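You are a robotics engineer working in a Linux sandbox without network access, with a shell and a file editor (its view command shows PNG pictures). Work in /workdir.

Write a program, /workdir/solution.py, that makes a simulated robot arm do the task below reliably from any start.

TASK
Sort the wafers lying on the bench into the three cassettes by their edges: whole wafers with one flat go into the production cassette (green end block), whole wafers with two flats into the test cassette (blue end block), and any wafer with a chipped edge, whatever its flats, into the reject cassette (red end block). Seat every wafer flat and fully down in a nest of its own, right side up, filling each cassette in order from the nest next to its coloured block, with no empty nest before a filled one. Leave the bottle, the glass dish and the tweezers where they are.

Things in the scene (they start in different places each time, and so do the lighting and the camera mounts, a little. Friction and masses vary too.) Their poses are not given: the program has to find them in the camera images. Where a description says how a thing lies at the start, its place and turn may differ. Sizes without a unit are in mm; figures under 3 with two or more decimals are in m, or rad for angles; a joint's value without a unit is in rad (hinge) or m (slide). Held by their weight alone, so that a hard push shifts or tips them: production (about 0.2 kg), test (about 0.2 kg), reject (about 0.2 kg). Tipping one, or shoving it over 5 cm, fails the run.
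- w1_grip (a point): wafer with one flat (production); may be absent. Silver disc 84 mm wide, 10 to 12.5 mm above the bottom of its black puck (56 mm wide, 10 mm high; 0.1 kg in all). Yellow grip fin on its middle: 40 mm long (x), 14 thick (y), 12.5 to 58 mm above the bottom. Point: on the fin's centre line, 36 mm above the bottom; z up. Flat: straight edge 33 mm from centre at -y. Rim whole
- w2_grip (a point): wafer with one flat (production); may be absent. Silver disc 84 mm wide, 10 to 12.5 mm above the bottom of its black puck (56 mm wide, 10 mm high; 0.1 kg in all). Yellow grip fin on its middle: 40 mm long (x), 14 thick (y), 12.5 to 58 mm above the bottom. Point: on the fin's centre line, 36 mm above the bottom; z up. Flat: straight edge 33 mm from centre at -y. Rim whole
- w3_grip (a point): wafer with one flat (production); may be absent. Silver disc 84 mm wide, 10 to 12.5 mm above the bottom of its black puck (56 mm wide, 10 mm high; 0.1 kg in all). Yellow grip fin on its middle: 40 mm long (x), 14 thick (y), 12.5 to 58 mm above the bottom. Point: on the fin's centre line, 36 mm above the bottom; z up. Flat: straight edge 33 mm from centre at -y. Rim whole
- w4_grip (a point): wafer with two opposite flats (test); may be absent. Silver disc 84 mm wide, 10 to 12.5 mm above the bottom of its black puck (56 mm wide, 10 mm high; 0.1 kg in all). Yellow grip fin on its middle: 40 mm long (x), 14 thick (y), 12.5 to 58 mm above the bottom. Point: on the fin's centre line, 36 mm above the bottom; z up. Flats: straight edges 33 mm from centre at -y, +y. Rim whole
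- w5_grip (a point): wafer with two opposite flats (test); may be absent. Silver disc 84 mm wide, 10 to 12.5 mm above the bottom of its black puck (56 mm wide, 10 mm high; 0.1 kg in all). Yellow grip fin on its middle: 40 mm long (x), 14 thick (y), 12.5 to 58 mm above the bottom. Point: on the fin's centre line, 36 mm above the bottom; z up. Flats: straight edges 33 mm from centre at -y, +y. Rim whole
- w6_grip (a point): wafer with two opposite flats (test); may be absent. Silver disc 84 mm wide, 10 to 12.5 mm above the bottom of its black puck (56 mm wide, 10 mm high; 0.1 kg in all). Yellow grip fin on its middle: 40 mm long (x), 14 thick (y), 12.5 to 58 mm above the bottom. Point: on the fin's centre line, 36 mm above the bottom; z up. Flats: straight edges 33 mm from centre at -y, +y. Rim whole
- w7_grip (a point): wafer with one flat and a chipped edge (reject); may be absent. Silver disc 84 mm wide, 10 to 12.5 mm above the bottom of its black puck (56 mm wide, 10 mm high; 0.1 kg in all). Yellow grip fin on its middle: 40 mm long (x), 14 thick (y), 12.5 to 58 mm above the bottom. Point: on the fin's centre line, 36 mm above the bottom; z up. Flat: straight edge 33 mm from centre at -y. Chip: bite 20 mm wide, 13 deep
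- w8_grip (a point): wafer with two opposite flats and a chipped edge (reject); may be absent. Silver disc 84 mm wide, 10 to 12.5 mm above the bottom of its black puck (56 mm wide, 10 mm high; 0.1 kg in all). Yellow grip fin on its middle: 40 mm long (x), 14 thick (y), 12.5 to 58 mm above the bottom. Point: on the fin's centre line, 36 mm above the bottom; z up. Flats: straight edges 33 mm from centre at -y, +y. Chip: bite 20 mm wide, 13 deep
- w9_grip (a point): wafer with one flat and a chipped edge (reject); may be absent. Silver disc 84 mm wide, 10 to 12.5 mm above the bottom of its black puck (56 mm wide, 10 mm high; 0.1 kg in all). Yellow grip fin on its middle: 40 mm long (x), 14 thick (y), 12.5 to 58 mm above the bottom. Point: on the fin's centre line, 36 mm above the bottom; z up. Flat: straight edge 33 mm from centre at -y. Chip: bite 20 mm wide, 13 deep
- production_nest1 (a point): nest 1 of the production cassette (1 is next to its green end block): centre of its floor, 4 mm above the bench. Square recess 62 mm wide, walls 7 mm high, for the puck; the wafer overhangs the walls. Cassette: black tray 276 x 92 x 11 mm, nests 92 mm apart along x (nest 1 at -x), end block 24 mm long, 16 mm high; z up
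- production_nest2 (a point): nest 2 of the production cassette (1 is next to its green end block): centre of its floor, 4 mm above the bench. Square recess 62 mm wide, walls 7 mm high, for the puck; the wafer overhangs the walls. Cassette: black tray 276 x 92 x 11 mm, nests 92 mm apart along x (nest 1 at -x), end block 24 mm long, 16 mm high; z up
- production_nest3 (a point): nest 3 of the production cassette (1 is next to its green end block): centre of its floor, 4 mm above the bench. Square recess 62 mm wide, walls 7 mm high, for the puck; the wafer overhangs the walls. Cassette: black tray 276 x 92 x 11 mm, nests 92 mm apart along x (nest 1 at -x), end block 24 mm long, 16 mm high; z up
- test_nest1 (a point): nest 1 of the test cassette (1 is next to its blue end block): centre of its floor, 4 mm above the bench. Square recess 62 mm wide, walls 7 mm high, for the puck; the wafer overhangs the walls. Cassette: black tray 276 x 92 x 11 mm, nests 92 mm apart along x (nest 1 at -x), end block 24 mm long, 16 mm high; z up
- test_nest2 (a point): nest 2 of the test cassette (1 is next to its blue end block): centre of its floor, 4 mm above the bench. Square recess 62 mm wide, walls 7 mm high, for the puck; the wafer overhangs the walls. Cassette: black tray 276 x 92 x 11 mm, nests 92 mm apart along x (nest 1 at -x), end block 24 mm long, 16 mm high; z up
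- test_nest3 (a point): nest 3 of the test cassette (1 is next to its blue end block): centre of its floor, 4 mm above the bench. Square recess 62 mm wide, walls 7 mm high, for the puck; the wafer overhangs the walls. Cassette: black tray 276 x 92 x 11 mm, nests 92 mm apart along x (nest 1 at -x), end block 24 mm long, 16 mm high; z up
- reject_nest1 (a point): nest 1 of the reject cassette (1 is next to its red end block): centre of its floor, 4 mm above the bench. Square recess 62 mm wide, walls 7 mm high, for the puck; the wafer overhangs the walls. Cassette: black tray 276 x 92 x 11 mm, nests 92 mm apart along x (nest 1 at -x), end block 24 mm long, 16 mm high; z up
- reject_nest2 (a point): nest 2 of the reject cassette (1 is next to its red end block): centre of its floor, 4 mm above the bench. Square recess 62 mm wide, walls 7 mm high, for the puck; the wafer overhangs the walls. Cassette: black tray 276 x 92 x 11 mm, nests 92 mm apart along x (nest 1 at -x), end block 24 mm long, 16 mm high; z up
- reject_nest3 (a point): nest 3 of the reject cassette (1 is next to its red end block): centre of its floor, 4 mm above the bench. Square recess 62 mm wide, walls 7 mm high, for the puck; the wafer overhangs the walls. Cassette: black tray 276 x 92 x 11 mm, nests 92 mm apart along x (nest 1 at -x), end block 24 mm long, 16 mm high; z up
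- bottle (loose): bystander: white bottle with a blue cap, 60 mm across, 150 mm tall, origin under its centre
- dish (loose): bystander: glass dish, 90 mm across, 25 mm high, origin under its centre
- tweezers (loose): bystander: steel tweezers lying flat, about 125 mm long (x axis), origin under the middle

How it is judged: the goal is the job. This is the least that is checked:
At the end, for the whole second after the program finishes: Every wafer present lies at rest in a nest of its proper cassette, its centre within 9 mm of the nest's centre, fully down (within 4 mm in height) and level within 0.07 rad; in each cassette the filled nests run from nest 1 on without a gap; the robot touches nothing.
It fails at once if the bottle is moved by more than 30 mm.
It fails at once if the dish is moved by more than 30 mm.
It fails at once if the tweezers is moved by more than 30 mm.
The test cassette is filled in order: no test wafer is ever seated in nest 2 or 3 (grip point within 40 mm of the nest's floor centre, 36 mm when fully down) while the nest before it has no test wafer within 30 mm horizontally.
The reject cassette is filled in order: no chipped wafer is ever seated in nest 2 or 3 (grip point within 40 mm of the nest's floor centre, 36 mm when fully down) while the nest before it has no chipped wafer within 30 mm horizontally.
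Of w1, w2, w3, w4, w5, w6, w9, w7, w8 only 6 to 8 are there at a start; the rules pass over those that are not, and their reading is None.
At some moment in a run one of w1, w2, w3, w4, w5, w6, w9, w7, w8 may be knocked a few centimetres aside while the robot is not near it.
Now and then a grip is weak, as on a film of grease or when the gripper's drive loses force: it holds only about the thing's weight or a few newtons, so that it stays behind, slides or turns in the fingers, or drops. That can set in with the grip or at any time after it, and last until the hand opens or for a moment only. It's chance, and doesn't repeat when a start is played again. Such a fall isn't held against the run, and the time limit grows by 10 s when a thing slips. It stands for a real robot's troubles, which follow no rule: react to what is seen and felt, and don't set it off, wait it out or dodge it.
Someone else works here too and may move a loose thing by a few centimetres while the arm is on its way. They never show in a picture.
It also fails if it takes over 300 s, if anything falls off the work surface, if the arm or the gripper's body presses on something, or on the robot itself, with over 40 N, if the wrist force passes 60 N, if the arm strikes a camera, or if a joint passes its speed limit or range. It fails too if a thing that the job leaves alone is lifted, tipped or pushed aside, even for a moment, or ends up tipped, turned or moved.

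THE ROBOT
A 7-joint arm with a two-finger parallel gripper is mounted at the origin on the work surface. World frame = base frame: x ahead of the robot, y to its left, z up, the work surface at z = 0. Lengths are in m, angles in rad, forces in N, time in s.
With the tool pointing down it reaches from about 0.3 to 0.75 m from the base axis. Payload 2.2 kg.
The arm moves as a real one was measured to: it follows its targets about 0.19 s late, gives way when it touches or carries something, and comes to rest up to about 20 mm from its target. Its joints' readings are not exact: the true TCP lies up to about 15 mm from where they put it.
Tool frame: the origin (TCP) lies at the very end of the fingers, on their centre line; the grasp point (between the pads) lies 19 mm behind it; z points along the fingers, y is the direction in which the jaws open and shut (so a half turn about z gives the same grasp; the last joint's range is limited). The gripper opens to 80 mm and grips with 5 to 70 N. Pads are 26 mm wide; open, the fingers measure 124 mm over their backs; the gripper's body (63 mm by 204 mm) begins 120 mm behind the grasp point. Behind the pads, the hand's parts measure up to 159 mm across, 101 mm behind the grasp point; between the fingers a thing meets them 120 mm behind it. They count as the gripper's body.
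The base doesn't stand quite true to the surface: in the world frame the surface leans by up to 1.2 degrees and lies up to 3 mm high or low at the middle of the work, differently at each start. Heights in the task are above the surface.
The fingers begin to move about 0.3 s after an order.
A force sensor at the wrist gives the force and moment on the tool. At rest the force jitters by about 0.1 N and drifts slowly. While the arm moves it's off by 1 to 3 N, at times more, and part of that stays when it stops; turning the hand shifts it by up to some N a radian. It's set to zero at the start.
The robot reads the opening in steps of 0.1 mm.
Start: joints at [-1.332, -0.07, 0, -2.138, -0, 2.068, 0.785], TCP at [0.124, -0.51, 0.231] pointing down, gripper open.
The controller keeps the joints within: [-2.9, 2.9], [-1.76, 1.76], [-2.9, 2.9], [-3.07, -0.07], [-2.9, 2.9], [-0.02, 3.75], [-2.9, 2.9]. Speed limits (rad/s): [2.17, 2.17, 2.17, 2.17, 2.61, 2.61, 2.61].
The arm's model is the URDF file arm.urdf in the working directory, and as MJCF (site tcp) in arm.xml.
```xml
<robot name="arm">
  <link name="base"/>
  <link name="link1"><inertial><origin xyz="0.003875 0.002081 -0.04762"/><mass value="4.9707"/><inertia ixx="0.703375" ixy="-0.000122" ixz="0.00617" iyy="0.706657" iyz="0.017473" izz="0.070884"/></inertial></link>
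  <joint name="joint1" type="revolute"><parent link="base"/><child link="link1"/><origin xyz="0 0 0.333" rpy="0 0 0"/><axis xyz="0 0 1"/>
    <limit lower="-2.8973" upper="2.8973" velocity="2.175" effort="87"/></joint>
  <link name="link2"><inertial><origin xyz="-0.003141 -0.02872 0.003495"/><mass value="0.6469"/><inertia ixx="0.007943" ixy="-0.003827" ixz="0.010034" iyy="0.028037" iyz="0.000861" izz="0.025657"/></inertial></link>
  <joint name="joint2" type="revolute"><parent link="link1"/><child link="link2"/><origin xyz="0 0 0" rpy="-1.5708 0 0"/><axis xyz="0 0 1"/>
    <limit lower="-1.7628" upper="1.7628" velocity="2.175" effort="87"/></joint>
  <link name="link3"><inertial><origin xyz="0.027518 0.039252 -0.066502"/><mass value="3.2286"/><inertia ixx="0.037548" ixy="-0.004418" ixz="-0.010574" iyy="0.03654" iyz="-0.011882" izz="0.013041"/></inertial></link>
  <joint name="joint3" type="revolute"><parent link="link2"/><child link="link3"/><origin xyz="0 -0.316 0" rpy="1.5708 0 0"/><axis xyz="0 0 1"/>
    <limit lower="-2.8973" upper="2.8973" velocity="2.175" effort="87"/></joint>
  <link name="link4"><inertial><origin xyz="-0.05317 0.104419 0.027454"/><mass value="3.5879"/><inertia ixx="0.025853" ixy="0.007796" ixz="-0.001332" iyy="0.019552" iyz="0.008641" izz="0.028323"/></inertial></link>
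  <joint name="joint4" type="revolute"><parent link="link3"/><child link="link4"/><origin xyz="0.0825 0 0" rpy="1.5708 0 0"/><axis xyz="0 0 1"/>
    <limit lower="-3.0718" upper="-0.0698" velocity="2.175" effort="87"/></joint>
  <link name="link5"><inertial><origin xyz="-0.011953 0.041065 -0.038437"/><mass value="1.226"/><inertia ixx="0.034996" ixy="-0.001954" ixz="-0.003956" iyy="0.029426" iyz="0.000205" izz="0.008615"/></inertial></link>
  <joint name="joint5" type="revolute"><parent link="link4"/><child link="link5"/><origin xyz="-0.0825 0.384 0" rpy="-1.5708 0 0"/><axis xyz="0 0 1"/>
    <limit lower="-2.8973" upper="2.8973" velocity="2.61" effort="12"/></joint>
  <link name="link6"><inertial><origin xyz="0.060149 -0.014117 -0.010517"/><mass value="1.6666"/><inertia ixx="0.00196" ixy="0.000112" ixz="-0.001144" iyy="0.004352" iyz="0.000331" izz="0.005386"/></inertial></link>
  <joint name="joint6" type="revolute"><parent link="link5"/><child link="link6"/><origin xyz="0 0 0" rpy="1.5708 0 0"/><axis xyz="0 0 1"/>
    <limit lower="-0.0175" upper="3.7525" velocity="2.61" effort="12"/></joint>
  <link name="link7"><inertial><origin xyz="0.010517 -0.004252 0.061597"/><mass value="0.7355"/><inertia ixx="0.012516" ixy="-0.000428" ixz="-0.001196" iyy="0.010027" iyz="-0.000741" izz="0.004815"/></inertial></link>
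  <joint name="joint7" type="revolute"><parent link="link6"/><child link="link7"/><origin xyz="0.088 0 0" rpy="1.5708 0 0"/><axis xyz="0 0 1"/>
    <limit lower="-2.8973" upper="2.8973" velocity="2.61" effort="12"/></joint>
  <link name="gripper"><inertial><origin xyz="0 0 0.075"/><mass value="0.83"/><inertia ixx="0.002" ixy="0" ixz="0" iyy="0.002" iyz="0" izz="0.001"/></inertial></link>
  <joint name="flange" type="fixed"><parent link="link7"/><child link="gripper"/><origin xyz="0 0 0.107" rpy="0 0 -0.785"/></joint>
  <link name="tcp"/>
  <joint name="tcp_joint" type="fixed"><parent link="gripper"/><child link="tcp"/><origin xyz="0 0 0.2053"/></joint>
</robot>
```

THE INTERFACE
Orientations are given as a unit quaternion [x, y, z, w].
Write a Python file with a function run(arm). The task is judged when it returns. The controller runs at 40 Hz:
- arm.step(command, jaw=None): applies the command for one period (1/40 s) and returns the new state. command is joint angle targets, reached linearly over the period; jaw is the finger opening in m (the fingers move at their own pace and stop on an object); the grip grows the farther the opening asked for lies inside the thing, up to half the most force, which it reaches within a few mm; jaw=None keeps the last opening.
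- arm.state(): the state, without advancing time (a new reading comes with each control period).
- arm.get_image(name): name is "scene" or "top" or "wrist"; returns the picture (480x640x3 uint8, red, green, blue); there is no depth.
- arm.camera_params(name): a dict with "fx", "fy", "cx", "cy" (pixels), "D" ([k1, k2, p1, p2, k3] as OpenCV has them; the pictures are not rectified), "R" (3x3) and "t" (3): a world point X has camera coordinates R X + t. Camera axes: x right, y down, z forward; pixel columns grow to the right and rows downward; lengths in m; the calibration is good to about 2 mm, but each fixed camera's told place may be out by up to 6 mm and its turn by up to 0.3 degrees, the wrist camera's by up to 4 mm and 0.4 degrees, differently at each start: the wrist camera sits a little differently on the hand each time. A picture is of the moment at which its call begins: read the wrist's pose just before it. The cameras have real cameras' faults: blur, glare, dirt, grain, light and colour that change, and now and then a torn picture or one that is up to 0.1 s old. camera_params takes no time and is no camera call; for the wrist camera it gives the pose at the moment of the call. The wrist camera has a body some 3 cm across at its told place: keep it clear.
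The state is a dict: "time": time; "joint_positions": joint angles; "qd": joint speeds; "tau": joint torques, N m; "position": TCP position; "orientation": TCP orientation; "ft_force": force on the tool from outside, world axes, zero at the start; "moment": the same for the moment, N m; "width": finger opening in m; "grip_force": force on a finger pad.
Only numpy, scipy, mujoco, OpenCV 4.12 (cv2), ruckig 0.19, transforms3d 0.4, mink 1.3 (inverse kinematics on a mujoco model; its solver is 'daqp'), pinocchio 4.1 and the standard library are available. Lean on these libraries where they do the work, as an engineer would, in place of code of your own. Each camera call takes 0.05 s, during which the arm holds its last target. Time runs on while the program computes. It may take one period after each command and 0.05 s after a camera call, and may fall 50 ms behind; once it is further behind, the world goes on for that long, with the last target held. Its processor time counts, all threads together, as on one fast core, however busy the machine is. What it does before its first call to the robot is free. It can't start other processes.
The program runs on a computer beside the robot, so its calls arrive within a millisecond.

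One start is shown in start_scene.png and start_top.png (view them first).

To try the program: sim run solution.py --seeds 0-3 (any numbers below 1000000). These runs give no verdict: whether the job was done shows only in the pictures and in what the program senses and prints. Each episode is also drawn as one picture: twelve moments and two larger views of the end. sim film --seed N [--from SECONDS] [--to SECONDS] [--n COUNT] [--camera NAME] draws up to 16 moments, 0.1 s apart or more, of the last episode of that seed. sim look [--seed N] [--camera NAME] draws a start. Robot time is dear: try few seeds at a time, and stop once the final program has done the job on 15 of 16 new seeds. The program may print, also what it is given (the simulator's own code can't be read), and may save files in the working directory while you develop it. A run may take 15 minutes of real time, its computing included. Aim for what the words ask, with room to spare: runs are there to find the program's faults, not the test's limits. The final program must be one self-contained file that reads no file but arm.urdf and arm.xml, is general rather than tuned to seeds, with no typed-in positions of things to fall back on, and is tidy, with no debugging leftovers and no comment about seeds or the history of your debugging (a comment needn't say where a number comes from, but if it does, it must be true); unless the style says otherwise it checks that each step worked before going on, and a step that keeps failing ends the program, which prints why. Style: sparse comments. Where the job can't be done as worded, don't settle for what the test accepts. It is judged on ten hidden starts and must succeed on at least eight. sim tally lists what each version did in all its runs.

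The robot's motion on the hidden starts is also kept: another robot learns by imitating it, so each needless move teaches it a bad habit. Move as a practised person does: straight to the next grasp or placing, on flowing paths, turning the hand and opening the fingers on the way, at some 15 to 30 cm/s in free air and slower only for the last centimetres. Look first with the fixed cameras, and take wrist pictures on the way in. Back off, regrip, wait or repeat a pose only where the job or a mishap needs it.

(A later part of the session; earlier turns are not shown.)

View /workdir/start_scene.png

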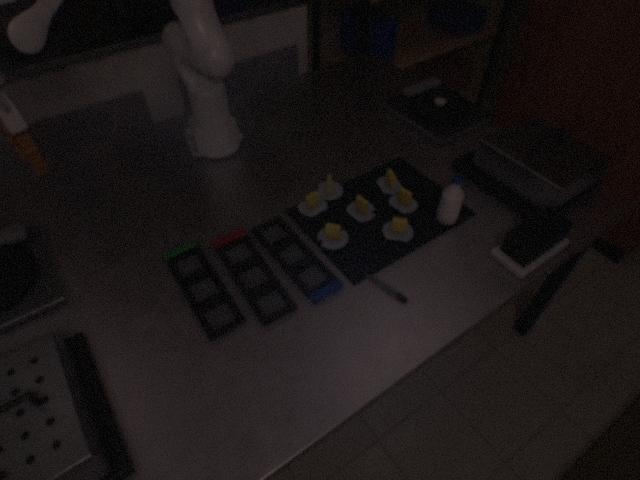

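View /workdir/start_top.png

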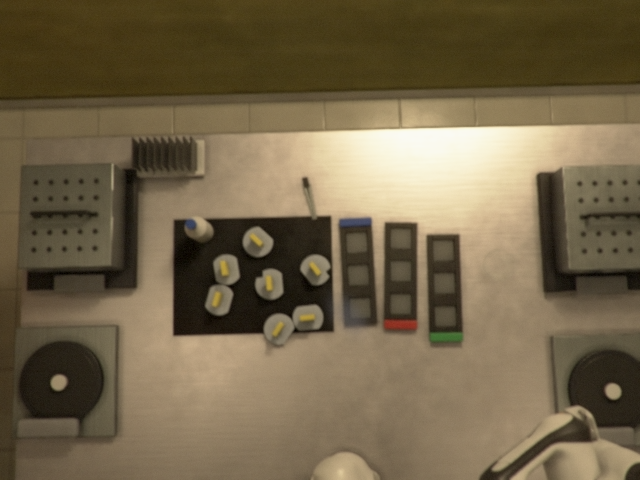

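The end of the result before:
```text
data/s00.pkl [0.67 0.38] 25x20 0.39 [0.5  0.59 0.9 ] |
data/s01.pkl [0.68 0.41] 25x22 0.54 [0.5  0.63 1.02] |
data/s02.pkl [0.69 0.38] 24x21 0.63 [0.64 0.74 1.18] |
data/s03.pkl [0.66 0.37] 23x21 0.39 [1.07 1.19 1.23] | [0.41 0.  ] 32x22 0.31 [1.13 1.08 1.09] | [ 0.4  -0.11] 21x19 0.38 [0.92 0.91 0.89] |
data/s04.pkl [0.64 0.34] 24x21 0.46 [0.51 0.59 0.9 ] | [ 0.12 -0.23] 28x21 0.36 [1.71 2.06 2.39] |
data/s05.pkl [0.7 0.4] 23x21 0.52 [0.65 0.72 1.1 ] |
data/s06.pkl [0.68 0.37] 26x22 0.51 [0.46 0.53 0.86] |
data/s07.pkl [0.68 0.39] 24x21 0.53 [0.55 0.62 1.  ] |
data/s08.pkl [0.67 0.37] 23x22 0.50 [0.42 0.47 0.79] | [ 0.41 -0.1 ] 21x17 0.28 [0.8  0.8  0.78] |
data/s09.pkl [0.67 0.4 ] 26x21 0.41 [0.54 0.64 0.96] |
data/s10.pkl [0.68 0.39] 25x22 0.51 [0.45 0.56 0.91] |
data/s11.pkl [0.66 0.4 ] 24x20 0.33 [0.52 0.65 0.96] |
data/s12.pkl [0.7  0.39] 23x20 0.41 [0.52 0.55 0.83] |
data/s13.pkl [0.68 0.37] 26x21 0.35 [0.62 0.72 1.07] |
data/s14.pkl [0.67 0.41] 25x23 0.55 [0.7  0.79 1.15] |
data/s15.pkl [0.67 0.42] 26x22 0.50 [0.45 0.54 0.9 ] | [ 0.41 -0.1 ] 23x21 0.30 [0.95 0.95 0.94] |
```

```bash
cd /workdir; python3 - <<'E'
s=open('src/e_vision.py').read()
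s=s.replace("""b - np.maximum(r, g), 17, 0.15, BOTTLE_TOP)""","""b - np.maximum(r, g), 13, 0.15, BOTTLE_TOP)""").replace("c.light[2] > 1.4 * c.light[0]]","c.light[2] > 1.05 * c.light[0]]").replace("key=lambda c: c.light[2] - c.light[0])","key=lambda c: c.contrast * (c.light[2] / c.light[0] - 1))")
open('src/e_vision.py','w').write(s)
E
OMP_NUM_THREADS=1 python3 t1.py
```

```text
data/s00.pkl [(6, True, 3), (6, True, 3), (6, True, 3)] 0.015 0.056
data/s01.pkl [(8, True, 3), (8, True, 3), (8, True, 3)] 0.014 0.071
data/s02.pkl [(8, True, 3), (8, True, 3), (8, True, 3)] 0.017 0.073
data/s03.pkl [(9, True, 3), (9, True, 3), (9, True, 3)] 0.019 0.064
data/s04.pkl [(7, True, 3), (7, True, 3), (7, True, 3)] 0.015 0.057
data/s05.pkl [(7, True, 3), (7, True, 3), (7, True, 3)] 0.013 0.060
data/s06.pkl [(7, True, 3), (7, True, 3), (7, True, 3)] 0.015 0.058
data/s07.pkl [(6, True, 3), (6, True, 3), (6, True, 3)] 0.016 0.050
data/s08.pkl [(6, True, 3), (6, True, 3), (6, True, 3)] 0.014 0.058
data/s09.pkl [(8, True, 3), (8, True, 3), (8, True, 3)] 0.015 0.056
data/s10.pkl [(8, True, 3), (8, True, 3), (8, True, 3)] 0.013 0.052
data/s11.pkl [(8, True, 3), (7, True, 3), (7, True, 3)] 0.011 0.051
data/s12.pkl [(6, True, 3), (6, True, 3), (6, True, 3)] 0.017 0.054
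data/s13.pkl [(8, True, 3), (8, True, 3), (8, True, 3)] 0.012 0.055
data/s14.pkl [(8, True, 3), (8, True, 3), (8, True, 3)] 0.011 0.050
data/s15.pkl [(6, True, 3), (6, True, 3), (6, True, 3)] 0.014 0.055
[339.93 362.63   0.  ] [0. 0.] 144.7 [ 456.26 -322.82   -0.19] [-0. -0.] 13.3
14 False 0.00 [339.93 362.63   0.  ] [0. 0.] 144.7 [0. 0.] 0.00 False 0.021
15 False 0.23 [356.53 378.94   0.03] [-0. -0.] 144.7 [0. 0.] 0.00 False 0.020
16 True 0.95 [346.82 364.92   6.89] [ 0.19 -0.15] 152.5 [0.  0.4] 0.00 False 0.024
17 True 0.95 [347.62 366.21   6.6 ] [ 0.   -0.71] 149.5 [-0.68  1.02] 0.00 False 0.024
18 True 0.96 [347.99 366.52   6.5 ] [-0.01 -0.74] 149.4 [-1.44  1.78] -0.35 True 0.022
19 True 0.96 [348.02 366.54   6.38] [ 0.03 -0.75] 149.4 [-2.23  2.48] -0.38 True 0.023
20 True 0.96 [348.01 366.56   6.33] [ 0.05 -0.76] 149.4 [-3.09  3.15] -0.41 True 0.022
21 True 0.96 [348.01 366.57   6.29] [ 0.07 -0.77] 149.4 [-3.94  3.84] -0.42 True 0.024
22 True 0.96 [348.   366.58   6.25] [ 0.09 -0.78] 149.4 [-4.77  4.53] -0.43 True 0.023
23 True 0.96 [348.1  366.55   6.21] [ 0.08 -0.8 ] 149.3 [-5.53  5.08] -0.44 True 0.024
24 True 0.94 [348.05 366.51   6.19] [ 0.1 -0.8] 149.3 [-6.37  5.69] -0.45 True 0.024
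25 True 0.94 [348.03 366.51   6.17] [ 0.1 -0.8] 149.3 [-7.15  6.48] -0.45 True 0.024
26 True 0.94 [348.03 366.51   6.14] [ 0.11 -0.8 ] 149.3 [-7.92  7.25] -0.46 True 0.022
27 True 0.96 [347.89 366.55   6.24] [ 0.12 -0.8 ] 149.3 [-8.65  7.98] -0.47 True 0.022
28 True 0.88 [347.49 366.6    6.17] [ 0.17 -0.82] 149.4 [-9.48  8.38] -0.51 True 0.024
29 True 0.96 [347.5  366.49   6.08] [ 0.17 -0.82] 149.4 [-9.48  8.84] -0.53 True 0.022
3 0.77 [ 462.19 -321.06   -0.25] [-0.21 -0.03] 14.2 [3.05 7.63 2.  ] 0.014
4 0.70 [ 464.08 -325.8     4.18] [-0.11  0.16] 14.6 [4.13 6.65 1.18] 0.013
5 0.89 [ 468.16 -328.58    6.64] [-0.09  0.22] 14.7 [4.78 5.35 1.08] 0.013
6 0.98 [ 469.6  -329.18    8.37] [ 0.04 -0.11] 14.7 [2.   0.97 0.75] 0.011
7 0.98 [ 469.69 -329.16    8.42] [ 0.11 -0.33] 14.7 [0.21 0.18 0.54] 0.011
8 0.98 [ 469.72 -329.15    8.44] [ 0.15 -0.5 ] 14.7 [0.18 0.16 0.47] 0.012
9 0.97 [ 469.71 -329.14    8.45] [ 0.18 -0.62] 14.7 [0.19 0.19 0.44] 0.010
10 0.98 [ 470.   -329.11    8.45] [ 0.21 -0.72] 14.7 [0.23 0.6  0.54] 0.011
11 0.95 [ 471.31 -328.58    7.89] [ 0.25 -0.83] 14.7 [0.46 1.42 0.89] 0.012
39 0.64 [ 470.81 -327.3    10.52] [ 0.18 -0.6 ] 14.8 [1.08 3.34 0.9 ] 0.014
40 0.95 [ 466.   -328.02    7.77] [ 0.12 -0.58] 14.7 [0.63 4.12 1.83] 0.015
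41 0.96 [ 464.38 -327.8     5.99] [ 0.12 -0.5 ] 14.7 [0.33 0.6  1.26] 0.013
42 0.94 [ 464.31 -327.94    5.99] [ 0.12 -0.45] 14.7 [0.27 0.23 1.14] 0.013
43 0.94 [ 464.27 -327.99    6.06] [ 0.11 -0.41] 14.7 [0.29 0.23 1.  ] 0.012
44 0.97 [ 464.17 -327.8     6.34] [ 0.13 -0.35] 14.7 [0.39 0.33 0.99] 0.012
45 0.96 [ 464.63 -327.47    6.4 ] [ 0.09 -0.28] 14.7 [0.29 0.29 1.54] 0.011
46 0.97 [ 464.58 -327.51    6.32] [ 0.06 -0.22] 14.7 [0.35 0.32 0.75] 0.011
47 0.96 [ 464.46 -327.85    5.95] [ 0.06 -0.18] 14.7 [0.6  0.43 0.65] 0.012
48 0.94 [ 465.22 -330.19    5.42] [ 0.05 -0.17] 14.7 [1.65 0.35 1.05] 0.014
49 0.92 [ 464.75 -332.28    5.09] [ 0.04 -0.17] 14.7 [1.33 1.11 0.94] 0.012
50 0.94 [ 464.61 -332.52    5.34] [ 0.18 -0.19] 14.7 [0.29 0.25 0.68] 0.011
51 0.92 [ 464.67 -332.57    5.08] [ 0.17 -0.21] 14.7 [0.3  0.25 0.8 ] 0.011
52 0.97 [ 464.8  -332.99    5.38] [ 0.15 -0.25] 14.7 [0.41 0.32 1.32] 0.011
```

View /workdir/m.png

View /workdir/m2.png

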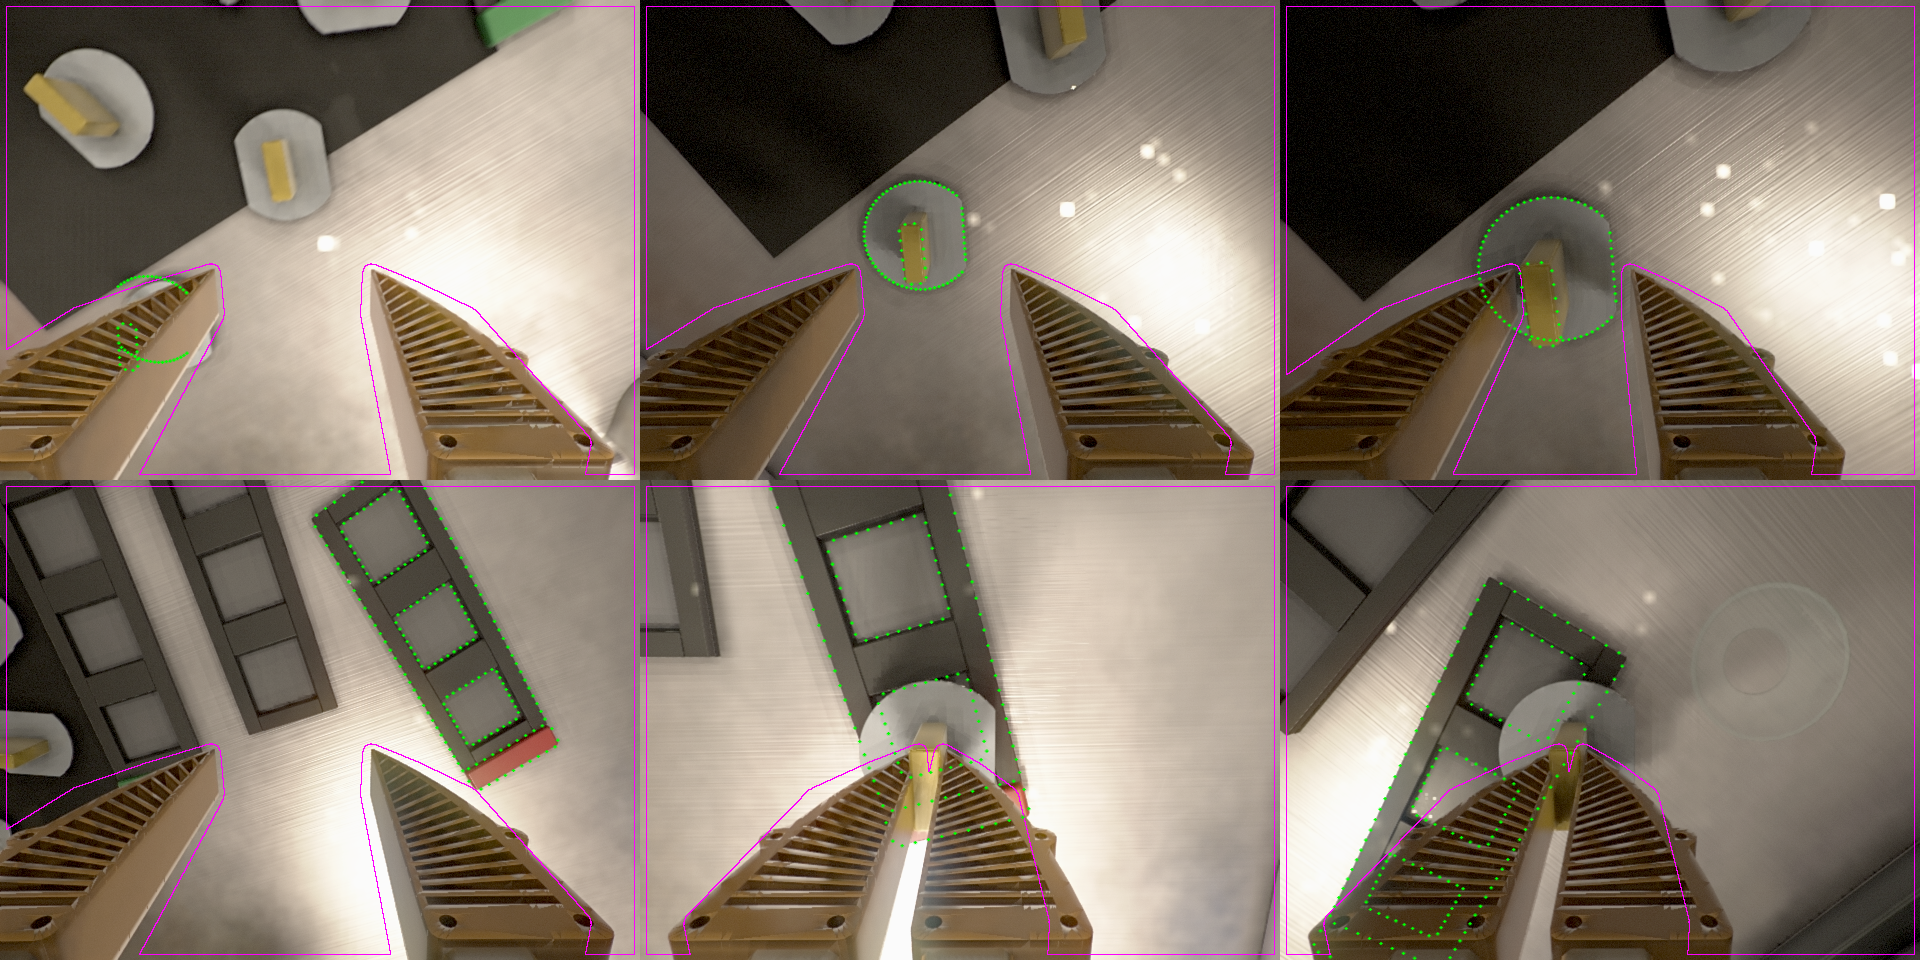

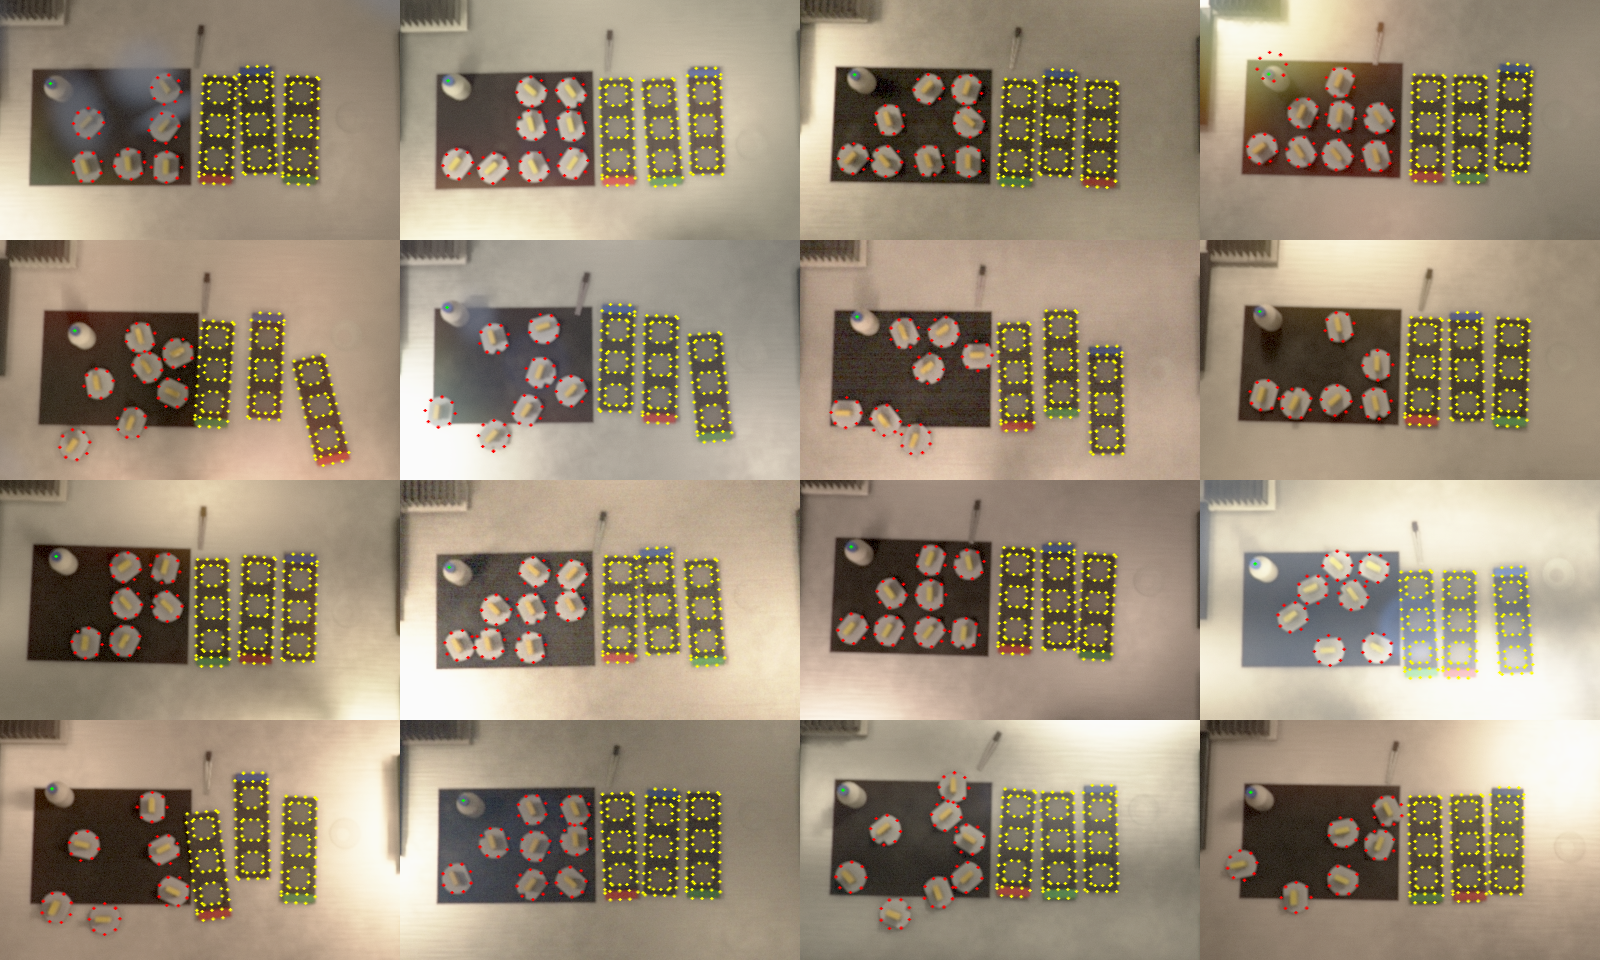

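```bash
cd /workdir; python3 - <<'E'
s=open('src/e_vision.py').read()
s=s.replace("FINGER = [(0.012, 0, 0), (0.016, 0.016, -0.035), (0.019, 0.027, -0.065), (0.022, 0.027, -0.125), (0.022, 0, -0.125)]\n\n","")
s=s.replace("PAD_GAP = 0.002\n\n\n","")
s=s.replace("""        self.seen = np.where(on_top, sample(view.hidden, pixels), sample(hidden, pixels)) == 0
""","""        self.seen = sample(hidden, pixels) <= on_top * BELOW_FIN
""")
s=s.replace("""    hidden = hidden.copy()
    view.cover(hidden, pose(FIN_BOX), 3)
    return hidden
""","""    fin = np.zeros_like(hidden)
    view.cover(fin, pose(FIN_BOX), 3)
    return np.maximum(hidden, np.minimum(fin, BELOW_FIN))
""")
s=s.replace("""            if xy[0] > 0.1 and 0.22 < np.hypot(*xy) < 0.92:""","""            if xy[0] > 0.1 and 0.22 < np.hypot(*xy) < 0.92 and view.shows([*xy, z]):""")
s=s.replace("""    def on_plane(self""","""    def shows(self, point):
        return not sample(self.hidden, self.project(np.array([point])))[0]

    def on_plane(self""")
s=s.replace("""        self.tries = 0
""","""        self.tries = 0
        self.kind = None
""").replace("""    def kind(self):""","""    def looks_like(self):""")
s=s.replace("""                return True
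        return False

    def inspect""","""                return apparent
        return None

    def inspect""")
s=s.replace("""        if met < 0.5:
            return None
""","""        if met < 0.65:
            self.last_view = None
            return None
""")
s=s.replace("""class Cassette:
    def __init__(self, channel, overhead):
        self.channel, self.overhead = channel, overhead
        self.pose = overhead
        self.last_view = None
""",'''class Hold:
    """A wafer's pose in the hand, in tool coordinates."""

    def __init__(self, wafer, tcp, hand):
        before = wafer.pose.carried(-hand.T @ tcp, hand.T)
        y = np.array([0, np.sign(before.R[1, 1]), 0])
        x = np.cross(y, before.R[:, 2])
        x /= np.linalg.norm(x)
        self.pose = Pose(before.p * [1, 0, 1], np.c_[x, y, np.cross(x, y)],
                         np.diag(np.square([0.002, 0.004, 0.001, 0.015, 0.03, 0.02])))
        edges = wafer.edges()
        ends = [line([side * FIN_X, 0, FIN_TOP], [side, 0, 0], 0.003, 5) for side in (-1, 1)]
        self.edges = join(only(edges, edges.points[:, 2] < FIN_TOP), *ends)

    def observe(self, view):
        """Follows the wafer in the fingers; if it has slid or turned there, finds it afresh."""
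        hidden = np.minimum(view.hidden, BELOW_FIN)
        prior = self.pose.carried(view.tcp, view.hand)
        prior.cov = prior.cov + prior.doubted(3e-4, 3e-4, 0.004, 0.002).cov
        pose, _, met = refine(view, hidden, prior, prior, self.edges, moving=False)
        if met < 0.8:
            pivot, free = np.array([0, 0, -0.01]), np.diag(np.square([0.01, 0.003, 0.01, 0.02, 0.15, 0.02]))
            starts = []
            for slide, pitch in product((0, 0.012, 0.024), (0, -0.2, 0.2)):
                turn = Rotation.from_rotvec([0, pitch, 0]).as_matrix()
                guess = Pose(pivot + turn @ (self.pose.p + slide * UP - pivot), turn @ self.pose.R, free)
                starts.append(search(view, hidden, guess.carried(view.tcp, view.hand), self.edges, 0.006))
            start = max(starts, key=lambda s: np.nansum(Scan(view, hidden, s, self.edges, 2).support()))
            other, _, other_met = refine(view, hidden, start, start, self.edges, moving=False)
            if other_met > met + 0.12:
                pose, met = other, other_met
        self.dbg = (pose, met)
        if met > 0.5:
            self.pose = pose.carried(-view.hand.T @ view.tcp, view.hand.T)
        return met > 0.5


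class Cassette:
    def __init__(self, channel):
        self.channel = channel
        self.overhead = self.pose = self.last_view = None
''')
open('src/e_vision.py','w').write(s)
s=open('src/d_motion.py').read()
s=s.replace('''one."""
        for _ in''','''one."""
        self.state = self.arm.state()
        for _ in''')
s=s.rstrip()+'''

    def push(self):
        """The upward force that has built up over the last few periods."""
        upward = np.array(self.forces)[:, 2]
        return upward[-3:].min() - np.median(upward[:10])

    def wrist_view(self):
        self.step(before_picture=True)
        params = self.arm.camera_params("wrist")
        view = View(self.arm.get_image("wrist"), params)
        view.attach(self.position, self.rotation, self.velocity, self.spin, self.state["width"])
        self.last_picture = self.time
        return view

    def top_view(self):
        """The median of three top pictures, with the arm masked out."""
        images = []
        for _ in range(3):
            self.step(before_picture=True)
            images.append(self.arm.get_image("top"))
        a, b, c = images
        view = View(np.maximum(np.minimum(a, b), np.minimum(np.maximum(a, b), c)), self.arm.camera_params("top"))
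        ring = np.c_[np.cos(ANGLES[::6]), np.sin(ANGLES[::6]), np.zeros(12)]
        joints = [self.config.data.body(name).xpos for name in ("link1", "link4", "link5", "link7")]
        for near, far in zip([np.zeros(3)] + joints, joints):
            view.cover(view.hidden, np.r_[near + 0.095 * ring, far + 0.085 * ring], 3)
        hand = np.r_[list(product((-0.04, 0.1), (-0.11, 0.11), (-0.12, -0.2))), 0.05 * ring]
        view.cover(view.hidden, self.position + hand @ self.rotation.T, 5)
        return view

'''
s=s.replace("maxlen=14)","maxlen=24)\n        self.last_picture = -1.0")
open('src/d_motion.py','w').write(s)
open('src/b_const.py','a').write('''PAD_GAP = 0.002
FINGER = [(0.012, 0, 0), (0.013, 0.014, -0.035), (0.016, 0.03, -0.07), (0.022, 0.032, -0.125), (0.022, 0, -0.125)]
BELOW_FIN = 128  # mask value that hides all but the top of a fin

OPENING = 0.06
GRIP_HEIGHT = 0.025
CRUISE = 0.115
PICTURE_EVERY = 0.17
MAX_TRIES = 5

''')
E
cat > src/f_job.py <<'E'

Goal = namedtuple("Goal", "p yaw lean")


def lean_towards(axis):
    """The turn that brings the vertical onto this axis; none if the axis is all but vertical."""
    turn = np.cross(UP, axis)[:2]
    size = np.linalg.norm(turn)
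    return turn * min(np.arcsin(size), 0.5) / size if size > 0.07 else np.zeros(2)


def yaw_range(xy):
    """Hand yaws that the last joint allows over this place."""
    bearing = np.arctan2(xy[1], xy[0])
    return bearing - 1.85, bearing + 2.9


class Job:
    def __init__(self, robot):
        self.robot = robot
        self.cassettes = {"reject": Cassette(0), "production": Cassette(1), "test": Cassette(2)}
        self.loose, self.ghosts = [], []
        self.bottle = None
        self.offset = np.zeros(3)  # from where the top camera puts a thing to where the hand finds it

    def seated(self):
        return [pose for c in self.cassettes.values() if c.pose for pose in c.seated(c.pose)]

    def survey(self):
        """Updates the bottle, the cassettes and the wafers from the top camera."""
        view = self.robot.top_view()
        rgb = balanced(view)
        bottle = find_bottle(view, rgb)
        self.bottle = self.bottle if bottle is None else bottle
        fins = [f for f in find_fins(view, rgb) if self.bottle_gap(f.xy + self.offset[:2]) > 0.06
                and all(apart(f.xy, ghost) > 0.012 for ghost in self.ghosts)]
        found = [Pose([*f.xy, 0] + self.offset, rot_z(f.yaw)) for f in fins]
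        vacated = []
        for cassette in self.cassettes.values():
            self.robot.step()
            cassette.locate(view, rgb)
            for i in (i for i, wafer in enumerate(cassette.wafers) if wafer):
                spot = cassette.overhead(cassette.nest(i))
                rest = [pose for pose in found if apart(pose.p - self.offset, spot) > 0.016]
                if len(rest) == len(found) and view.shows(spot + FIN_TOP * UP):
                    vacated.append((cassette, i, spot))
                found = rest

        unmatched = list(self.loose)
        for wafer, pose in sorted(product(self.loose, found), key=lambda pair: apart(pair[0].pose.p, pair[1].p)):
            if wafer in unmatched and pose in found and apart(wafer.pose.p, pose.p) < 0.15:
                unmatched.remove(wafer)
                found.remove(pose)
                wafer.reset(pose)
        self.loose += [Wafer(pose) for pose in found]
        for cassette, i, spot in vacated:
            if any(apart(pose.p, spot) < 0.12 for pose in found):
                print("A wafer has left its nest.")
                cassette.wafers[i] = None
        log(self, 'survey', len(fins), 'new', len(found), 'unmatched', len(unmatched), 'vacated', len(vacated), quiet=not (found or vacated))
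        return unmatched

    def bottle_gap(self, xy):
        return np.inf if self.bottle is None else apart(xy, self.bottle + self.offset[:2])

    def steer(self, goal, lowest=-np.inf, hang=GRIP_HEIGHT, slow=0.05):
        """Sets the course: up until clear of the fins, across, and down to the goal, but not below lowest."""
        robot = self.robot
        here, z = robot.glide.position[:2], robot.lift.position[0]
        cruise = self.offset[2] + CRUISE + hang - GRIP_HEIGHT
        gaps = [self.bottle_gap(xy) for xy in np.linspace(here, goal.p[:2], 12)]
        if min(gaps) < min(0.105, gaps[0] - 0.004, gaps[-1] - 0.004):
            cruise += BOTTLE_TOP - FIN_TOP
        cruise = max(cruise, goal.p[2])
        way = apart(here, goal.p) + 0.06 * abs(goal.yaw - robot.yaw)
        if way < 0.012 or z + 0.25 * max(0, robot.lift.inp.current_velocity[0]) > cruise - 0.03:
            robot.head_for(goal.p, goal.yaw, goal.lean)
        if way < 0.04:
            height = min(max(goal.p[2], lowest), cruise)
            speed = np.clip(3.0 * (z - goal.p[2] - 0.008), slow, 0.15)
        else:
            height = cruise
            speed = np.clip((z - cruise) / max(way / 0.25, 0.4), 0.03, 0.15)
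        robot.set_height(height, 0.2 if height > z else speed)

    def grasp_for(self, wafer):
        low, high = yaw_range(wafer.pose.p)
        yaws = [yaw_of(wafer.pose.R) + k * np.pi for k in range(-2, 3)]
        aim = self.robot.glide.inp.target_position[2]
        yaw = min((y for y in yaws if low < y < high - 0.9 or (abs(y - aim) < 0.2 and low - 0.15 < y < high)),
                  key=lambda y: abs(y - aim))
        # Beside the bottle a higher grip keeps the hand above the cap.
        height = GRIP_HEIGHT + 0.012 * (self.bottle_gap(wafer.pose.p) < 0.115)
        return Goal(wafer.pose(height * UP), yaw, lean_towards(wafer.pose.R[:, 2]))

    def next_wafer(self):
        return min(self.loose, key=lambda w: (not w.upset, apart(w.pose.p, self.robot.glide.inp.target_position)))

    def watch(self, wafer, view):
        others = [w.pose for w in self.loose if w is not wafer] + self.seated()
        return wafer.observe(view, others, 0.16 if wafer.upset else 0.085)

    def reach_for(self, wafer):
        """Brings the open fingers down around the wafer's fin. False if the wafer is not to be had there."""
        robot = self.robot
        deadline, arrived, seen = robot.time + 12, None, None
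        while robot.time < deadline:
            goal = self.grasp_for(wafer)
            robot.jaw = 0.04 if self.bottle_gap(goal.p) < 0.105 else OPENING
            miss = (robot.position - goal.p) @ robot.rotation
            far, above = apart(robot.position, goal.p), robot.position[2] - goal.p[2]
            arrived = (arrived or robot.time) if far < 0.01 else None
            waited = robot.time - arrived if arrived else 0
            fresh = seen and robot.time - seen < 0.7
            if waited > 1.5 and not seen:
                return False
            lined_up = abs(miss[0]) < 0.008 and abs(miss[1]) < 0.006 and abs(wrap(yaw_of(robot.rotation) - goal.yaw)) < 0.1
            if above < 0.008 and lined_up:
                return True
            if above < 0.05 and robot.push() > 12:
                print("The fingers met something on the way down.")
                return False
            if above > 0.05 and not (fresh and (wafer.classified or waited > 0.8)):
                lowest = goal.p[2] + 0.07
            else:
                lowest = -np.inf if lined_up or above < 0.03 else goal.p[2] + 0.045
            self.steer(goal, lowest)
            if far < 0.2 and above > 0.02 and robot.time > robot.last_picture + PICTURE_EVERY:
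                if self.watch(wafer, robot.wrist_view()):
                    seen = robot.time
                log(self, 'W', wafer, quiet=True)
            else:
                robot.step()
        return False

    def pick(self, wafer):
        """Grips the wafer and gives its hold, or None."""
        robot = self.robot
        wafer.tries += 1
        if wafer.tries > MAX_TRIES:
            raise Failure(f"the wafer at {np.round(wafer.pose.p[:2], 3)} is still not seated after {MAX_TRIES} tries")
        if not self.reach_for(wafer):
            self.look_again(wafer)
            return None
        goal = self.grasp_for(wafer)
        self.steer(goal)
        robot.jaw, deadline = 0.0, robot.time + 2
        if wafer.classified or not wafer.kind:
            wafer.kind = wafer.looks_like
        if not wafer.upset:
            self.learn_offset(wafer)
        log(self, 'close', wafer.kind, wafer.classified, np.round(list(wafer.flat.values()), 1), round(wafer.chip_score, 2), np.round(wafer.pose.p * 1e3), 'off', np.round(self.offset * 1e3))
        self.loose.remove(wafer)
        while robot.lift.remaining > 0:
            robot.step()
        self.survey()
        while robot.time < deadline and robot.state["width"] > 0.008 and not self.gripping():
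            robot.step()
        if self.gripping():
            return Hold(wafer, robot.position, robot.rotation)
        print("The grip missed the fin.")
        self.let_go()
        self.mislaid(wafer, wafer.pose)
        self.move_to(goal._replace(p=goal.p + 0.08 * UP))
        return None

    def gripping(self):
        state = self.robot.state
        return 0.008 < state["width"] < 2 * FIN_Y + 0.002 and state["grip_force"] > 0.3

    def learn_offset(self, wafer):
        change = wafer.pose.p - wafer.expected
        change[:2] *= np.hypot(*change[:2]) < (0.012 if self.offset.any() else 0.028)
        self.offset = self.offset + change
        for other in self.loose:
            if other is not wafer:
                other.reset(Pose(other.pose.p + change, other.pose.R))

    def move_to(self, goal):
        robot = self.robot
        deadline = robot.time + 8
        while np.linalg.norm(robot.position - goal.p) > 0.006 and robot.time < deadline:
            self.steer(goal)
            robot.step()

    def stand_back(self, spot):
        """Swings the arm aside so that the top camera sees this spot."""
        bearing = np.arctan2(spot[1], spot[0])
        p = rot_z(bearing - np.copysign(0.6, bearing)) @ [0.42, 0, 0.2]
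        self.move_to(Goal(p, np.clip(self.robot.yaw, *yaw_range(p)), np.zeros(2)))

    def look_again(self, wafer):
        print("A wafer is not as expected; looking again from above.")
        self.stand_back(wafer.pose.p)
        wafer.upset = True
        if wafer in self.survey():
            self.loose.remove(wafer)
        elif wafer.tries >= 2 and not wafer.sighted:
            self.ghosts.append(wafer.pose.p - self.offset)
            self.loose.remove(wafer)

    def mislaid(self, wafer, pose):
        wafer.reset(Pose(pose.p, rot_z(yaw_of(pose.R))))
        wafer.upset = True
        self.loose.append(wafer)

    def let_go(self, survey=False):
        robot = self.robot
        robot.jaw, robot.touching, robot.load, deadline = OPENING, True, 0.0, robot.time + 1.5
        if survey:
            self.survey()
        while robot.state["width"] < 0.022 and robot.time < deadline:
            robot.step()
        robot.touching = False

    def placing_yaw(self, cassette, index):
        """The hand keeps its yaw, unless a filled nest would then be all that the wrist camera sees."""
        low, high = yaw_range(cassette.pose(cassette.nest(index)))
        axis = yaw_of(cassette.pose.R)
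        filled = [axis + np.pi * (i < index) for i in (index - 1, index + 1) if 0 <= i < 3 and cassette.wafers[i]]
        yaws = self.robot.yaw + np.array(sorted(np.arange(-32, 33) * 0.1, key=abs))
        return next(y for y in yaws if low < y < high and all(abs(wrap(y - f)) > 1.2 for f in filled))

    def carry(self, wafer, hold, cassette, index):
        """Lowers the held wafer into the nest. False if it is lost on the way."""
        robot = self.robot
        robot.load = 1.0
        cassette.expect(self.offset)
        yaw, nest = self.placing_yaw(cassette, index), cassette.nest(index)
        deadline, arrived, entering, snags, held = robot.time + 30, None, False, 0, False
        trail = deque([robot.position], maxlen=4)
        while robot.time < deadline:
            if robot.state["width"] < 0.008:
                print("The wafer slipped out of the fingers.")
                robot.load = 0.0
                self.mislaid(wafer, Pose([*trail[0][:2], self.offset[2]], robot.rotation @ hold.pose.R))
                return False
            trail.append(robot.position)
            floor = cassette.pose(nest)
            lean = -lean_towards(rot_z(yaw) @ DOWN @ hold.pose.R[:, 2])
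            hand = Rotation.from_rotvec([*lean, 0]).as_matrix() @ rot_z(yaw) @ DOWN
            seat = floor - hand @ hold.pose.p
            wafer.pose = hold.pose.carried(robot.position, robot.rotation)
            far, above = apart(wafer.pose.p, floor), wafer.pose.p[2] - floor[2]
            arrived = (arrived or robot.time) if far < 0.01 else None
            waited = robot.time - arrived if arrived else 0

            pressing = above < 0.03 and far < 0.01 and robot.push() > 4
            if far < 0.006 and (above < 0.0015 or pressing and (above < 0.004 or snags >= 2)):
                log(self, 'seat', index, 'far %.1f above %.1f push %.1f waited %.2f' % (far * 1e3, above * 1e3, robot.push(), waited), 'hold', np.round(hold.pose.p * 1e3, 1), np.round(hold.pose.R[:2, 2], 2))
                return True
            if pressing and entering:
                print("The puck caught on the nest's wall.")
                snags, entering, arrived = snags + 1, False, None
                self.move_to(Goal(robot.position + 0.025 * UP, yaw, lean))
                cassette.expect(self.offset)
                continue
            if waited > 2 and not cassette.last_view and not entering:
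                print("The cassette is not as expected; looking again from above.")
                self.stand_back(floor)
                self.survey()
                cassette.pose = None
                cassette.expect(self.offset)
                continue

            fixed = cassette.last_view and apart(cassette.last_view.tcp, seat) < 0.008
            sure = fixed and held and far < 0.0012 and cassette.doubt(index) < 0.001
            entering = entering or above < 0.017 and (sure or fixed and waited > 3)
            clearance = -np.inf if entering else 0.011 if cassette.last_view else 0.07
            self.steer(Goal(seat - 0.003 * UP, yaw, lean), seat[2] + clearance, hold.pose.p[2], slow=0.03)
            if not entering and robot.time > robot.last_picture + PICTURE_EVERY * (1 if far < 0.15 else 2):
                view = robot.wrist_view()
                held = hold.observe(view)
                if far < 0.15:
                    cassette.observe(view, [hold.pose.carried(view.tcp, view.hand)] + [w.pose for w in self.loose])
                log(self, 'C', hold, cassette if far < 0.15 else None, index, far, above, quiet=True)
            else:
                robot.step()
        raise Failure(f"nest {index + 1} of the {wafer.kind} cassette could not be reached")

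    def sits_well(self, view, wafer, cassette, index):
        """Whether the picture shows the wafer down and level in the nest; None if it can't tell."""
        pose = wafer.observe(view, [], 0.03)
        tray = cassette.observe(view, [wafer.pose])
        if not pose or not tray:
            log(self, 'check unseen', bool(pose), bool(tray))
            return None
        gap = (pose.p - tray.p) @ tray.R - cassette.nest(index)
        tilt = np.linalg.norm(np.cross(pose.R[:, 2], tray.R[:, 2]))
        log(self, 'check', np.round(gap * 1e3, 1), round(tilt, 3))
        return np.abs(gap[:2]).max() < 0.006 and gap[2] < 0.0045 and tilt < 0.07

    def place(self, wafer, hold):
        robot, cassette = self.robot, self.cassettes[wafer.kind]
        if all(cassette.wafers):
            raise Failure(f"the {wafer.kind} cassette has no room for a fourth wafer")
        index = cassette.wafers.index(None)
        if not self.carry(wafer, hold, cassette, index):
            return
        cassette.wafers[index] = wafer
        wafer.last_view, wafer.upset = None, True
        self.let_go(survey=True)

        # The seating is checked on the way up to whatever comes next.
        start = robot.position
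        rest = Goal(start + 0.12 * UP, robot.yaw, np.zeros(2))
        verdicts, deadline = [], robot.time + 3
        while not any(verdicts) and len(verdicts) < 3 and robot.time < deadline:
            self.steer(self.grasp_for(self.next_wafer()) if self.loose else rest, lowest=start[2] + 0.07)
            if robot.position[2] > start[2] + 0.03:
                verdicts.append(self.sits_well(robot.wrist_view(), wafer, cassette, index))
            robot.step()
        if not any(verdicts) and verdicts.count(None) < 2:
            print("The wafer is not down in its nest.")
            cassette.wafers[index] = None
            self.mislaid(wafer, wafer.pose)
        elif not self.loose:
            self.move_to(rest)
            self.survey()

    def run(self):
        for _ in range(3):
            self.survey()
            missing = [name for name, c in self.cassettes.items() if not c.overhead]
            if self.loose and not missing:
                break
        else:
            raise Failure(f"the top camera shows no {missing[0] + ' cassette' if missing else 'wafer'}")
        while self.loose:
            wafer = self.next_wafer()
            hold = self.pick(wafer)
            if hold:
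                self.place(wafer, hold)
        print("Seated:", ", ".join(f"{3 - c.wafers.count(None)} {name}" for name, c in self.cassettes.items()))


def run(arm):
    cv2.setNumThreads(1)
    model = mujoco.MjModel.from_xml_path("arm.xml")
    try:
        Job(Robot(arm, model)).run()
    except Failure as failure:
        print(f"Stopped: {failure}.")
E
python3 - <<'E'
s=open('/workdir/src/e_vision.py').read()
s=s.replace("""        self.pose = pose
        self.last_view = None
        self.upset = False
        self.tries = 0
        self.kind = None
        self.forget_edge()
""","""        self.upset = False  # it may lie tilted or well away from where it is expected
        self.sighted = False
        self.tries = 0
        self.kind = None
        self.reset(pose)

    def reset(self, pose):
        self.pose, self.expected, self.last_view = pose, pose.p, None
        self.forget_edge()
""").replace("""                self.pose, self.last_view = pose, view
                self.inspect""","""                self.pose, self.last_view, self.sighted = pose, view, True
                self.inspect""")
s=s.replace('''    def observe(self, view, others):
''','''    def locate(self, view, rgb):
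        """Updates the pose from the top camera."""
        hidden = hide_wafers(view, self.seated(self.overhead), margin=1)
        pose = find_cassette(view, rgb, self.channel, hidden)
        ends = np.array([[-TRAY_X, 0, 0], [TRAY_X, 0, 0]])
        if pose and (not self.overhead or np.abs(pose(ends) - self.overhead(ends)).max() > 0.006
                     and all(map(view.shows, pose(ends)))):
            self.overhead, self.pose = pose, None

    def expect(self, offset):
        self.pose, self.last_view = self.pose or Pose(self.overhead.p + offset, self.overhead.R), None

    def doubt(self, index):
        """Standard deviation of a nest's place, in the worst horizontal direction."""
        lever = np.c_[np.eye(3), np.cross(np.eye(3), self.pose.R @ self.nest(index)).T][:2]
        return np.sqrt(np.linalg.eigvalsh(lever @ self.pose.cov @ lever.T)[-1])

    def observe(self, view, others):
''')
s=s.replace("def hide_wafers(view, poses):","def hide_wafers(view, poses, margin=7):").replace("[::4]), 7)","[::4]), margin)").replace("pose(FIN_BOX), 7)","pose(FIN_BOX), margin)")
open('/workdir/src/e_vision.py','w').write(s)
E
cat > src/z_dbg.py <<'E'

_LOG=[]
def log(job,*a,quiet=False):
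    r=job.robot;n=len(r.arm.pics)-1
    P=lambda d:(d[0].p,d[0].R,d[1])
    if a[0]=='W': w=a[1];a=('W',id(w),P(w.dbg),dict(w.flat),w.chip_score,w.classified,w.expected,w.upset,w.pose.p)
    if a[0]=='C': a=('C',P(a[1].dbg),a[1].pose.p,a[1].pose.R,a[2] and P(a[2].dbg),a[2] and a[2].last_view and a[2].doubt(a[3]),*a[3:])
    _LOG.append((r.time,n,a))
    if not quiet: print('%.1f #%d'%(r.time,n),*a)
_run=run
def run(arm):
    arm=_Rec(arm)
    try: _run(arm)
    finally: arm.save('r',_LOG)
E
cat > build.sh <<'E'
cd /workdir; cat src/[a-f]_*.py rec.py src/z_dbg.py > dev.py
cat src/[a-f]_*.py | grep -vE '^\s*(log\(self|self\.dbg =)' > solution.py
E
sh build.sh; time sim run dev.py --seeds 4
```

```text
seed 4: stopped at 2.48 s: the program stopped with an error, or used up its computing time (2.48 s)
  peaks (forces smoothed over 0.04 s; joint_speed as a share of its limit): {'wrist_N': 1.74, 'joint_speed': 0.38}
  printed:
    Traceback (most recent call last):
      File "/workdir/dev.py", line 1060, in run
        try: _run(arm)
             ~~~~^^^^^
      File "/workdir/dev.py", line 1030, in run
        Job(Robot(arm, model)).run()
        ~~~~~~~~~~~~~~~~~~~~~~~~~~^^
      File "/workdir/dev.py", line 1020, in run
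        hold = self.pick(wafer)
      File "/workdir/dev.py", line 831, in pick
        if not self.reach_for(wafer):
               ~~~~~~~~~~~~~~^^^^^^^
      File "/workdir/dev.py", line 818, in reach_for
        if self.watch(wafer, robot.wrist_view()):
           ~~~~~~~~~~^^^^^^^^^^^^^^^^^^^^^^^^^^^
      File "/workdir/dev.py", line 790, in watch
        return wafer.observe(view, others, 0.16 if wafer.upset else 0.085)
               ~~~~~~~~~~~~~^^^^^^^^^^^^^^^^^^^^^^^^^^^^^^^^^^^^^^^^^^^^^^
      File "/workdir/dev.py", line 582, in observe
        pose, apparent, met = refine(view, masked, prior, start, self.edges() if same else Wafer(None).edges())
                                                                                           ~~~~~^^^^^^
      File "/workdir/dev.py", line 524, in __init__
        self.reset(pose)
        ~~~~~~~~~~^^^^^^
      File "/workdir/dev.py", line 527, in reset
        self.pose, self.expected, self.last_view = pose, pose.p, None
                                                         ^^^^^^
    AttributeError: 'NoneType' object has no attribute 'p'
    0.3 #2 survey 7 new 7 unmatched 0 vacated 0
    saved data/r_181714.pkl
seed 4 drawn, picture: /workdir/pics/film_18_4.png
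1 run

real	0m7.641s
user	0m0.031s
sys	0m0.009s
```

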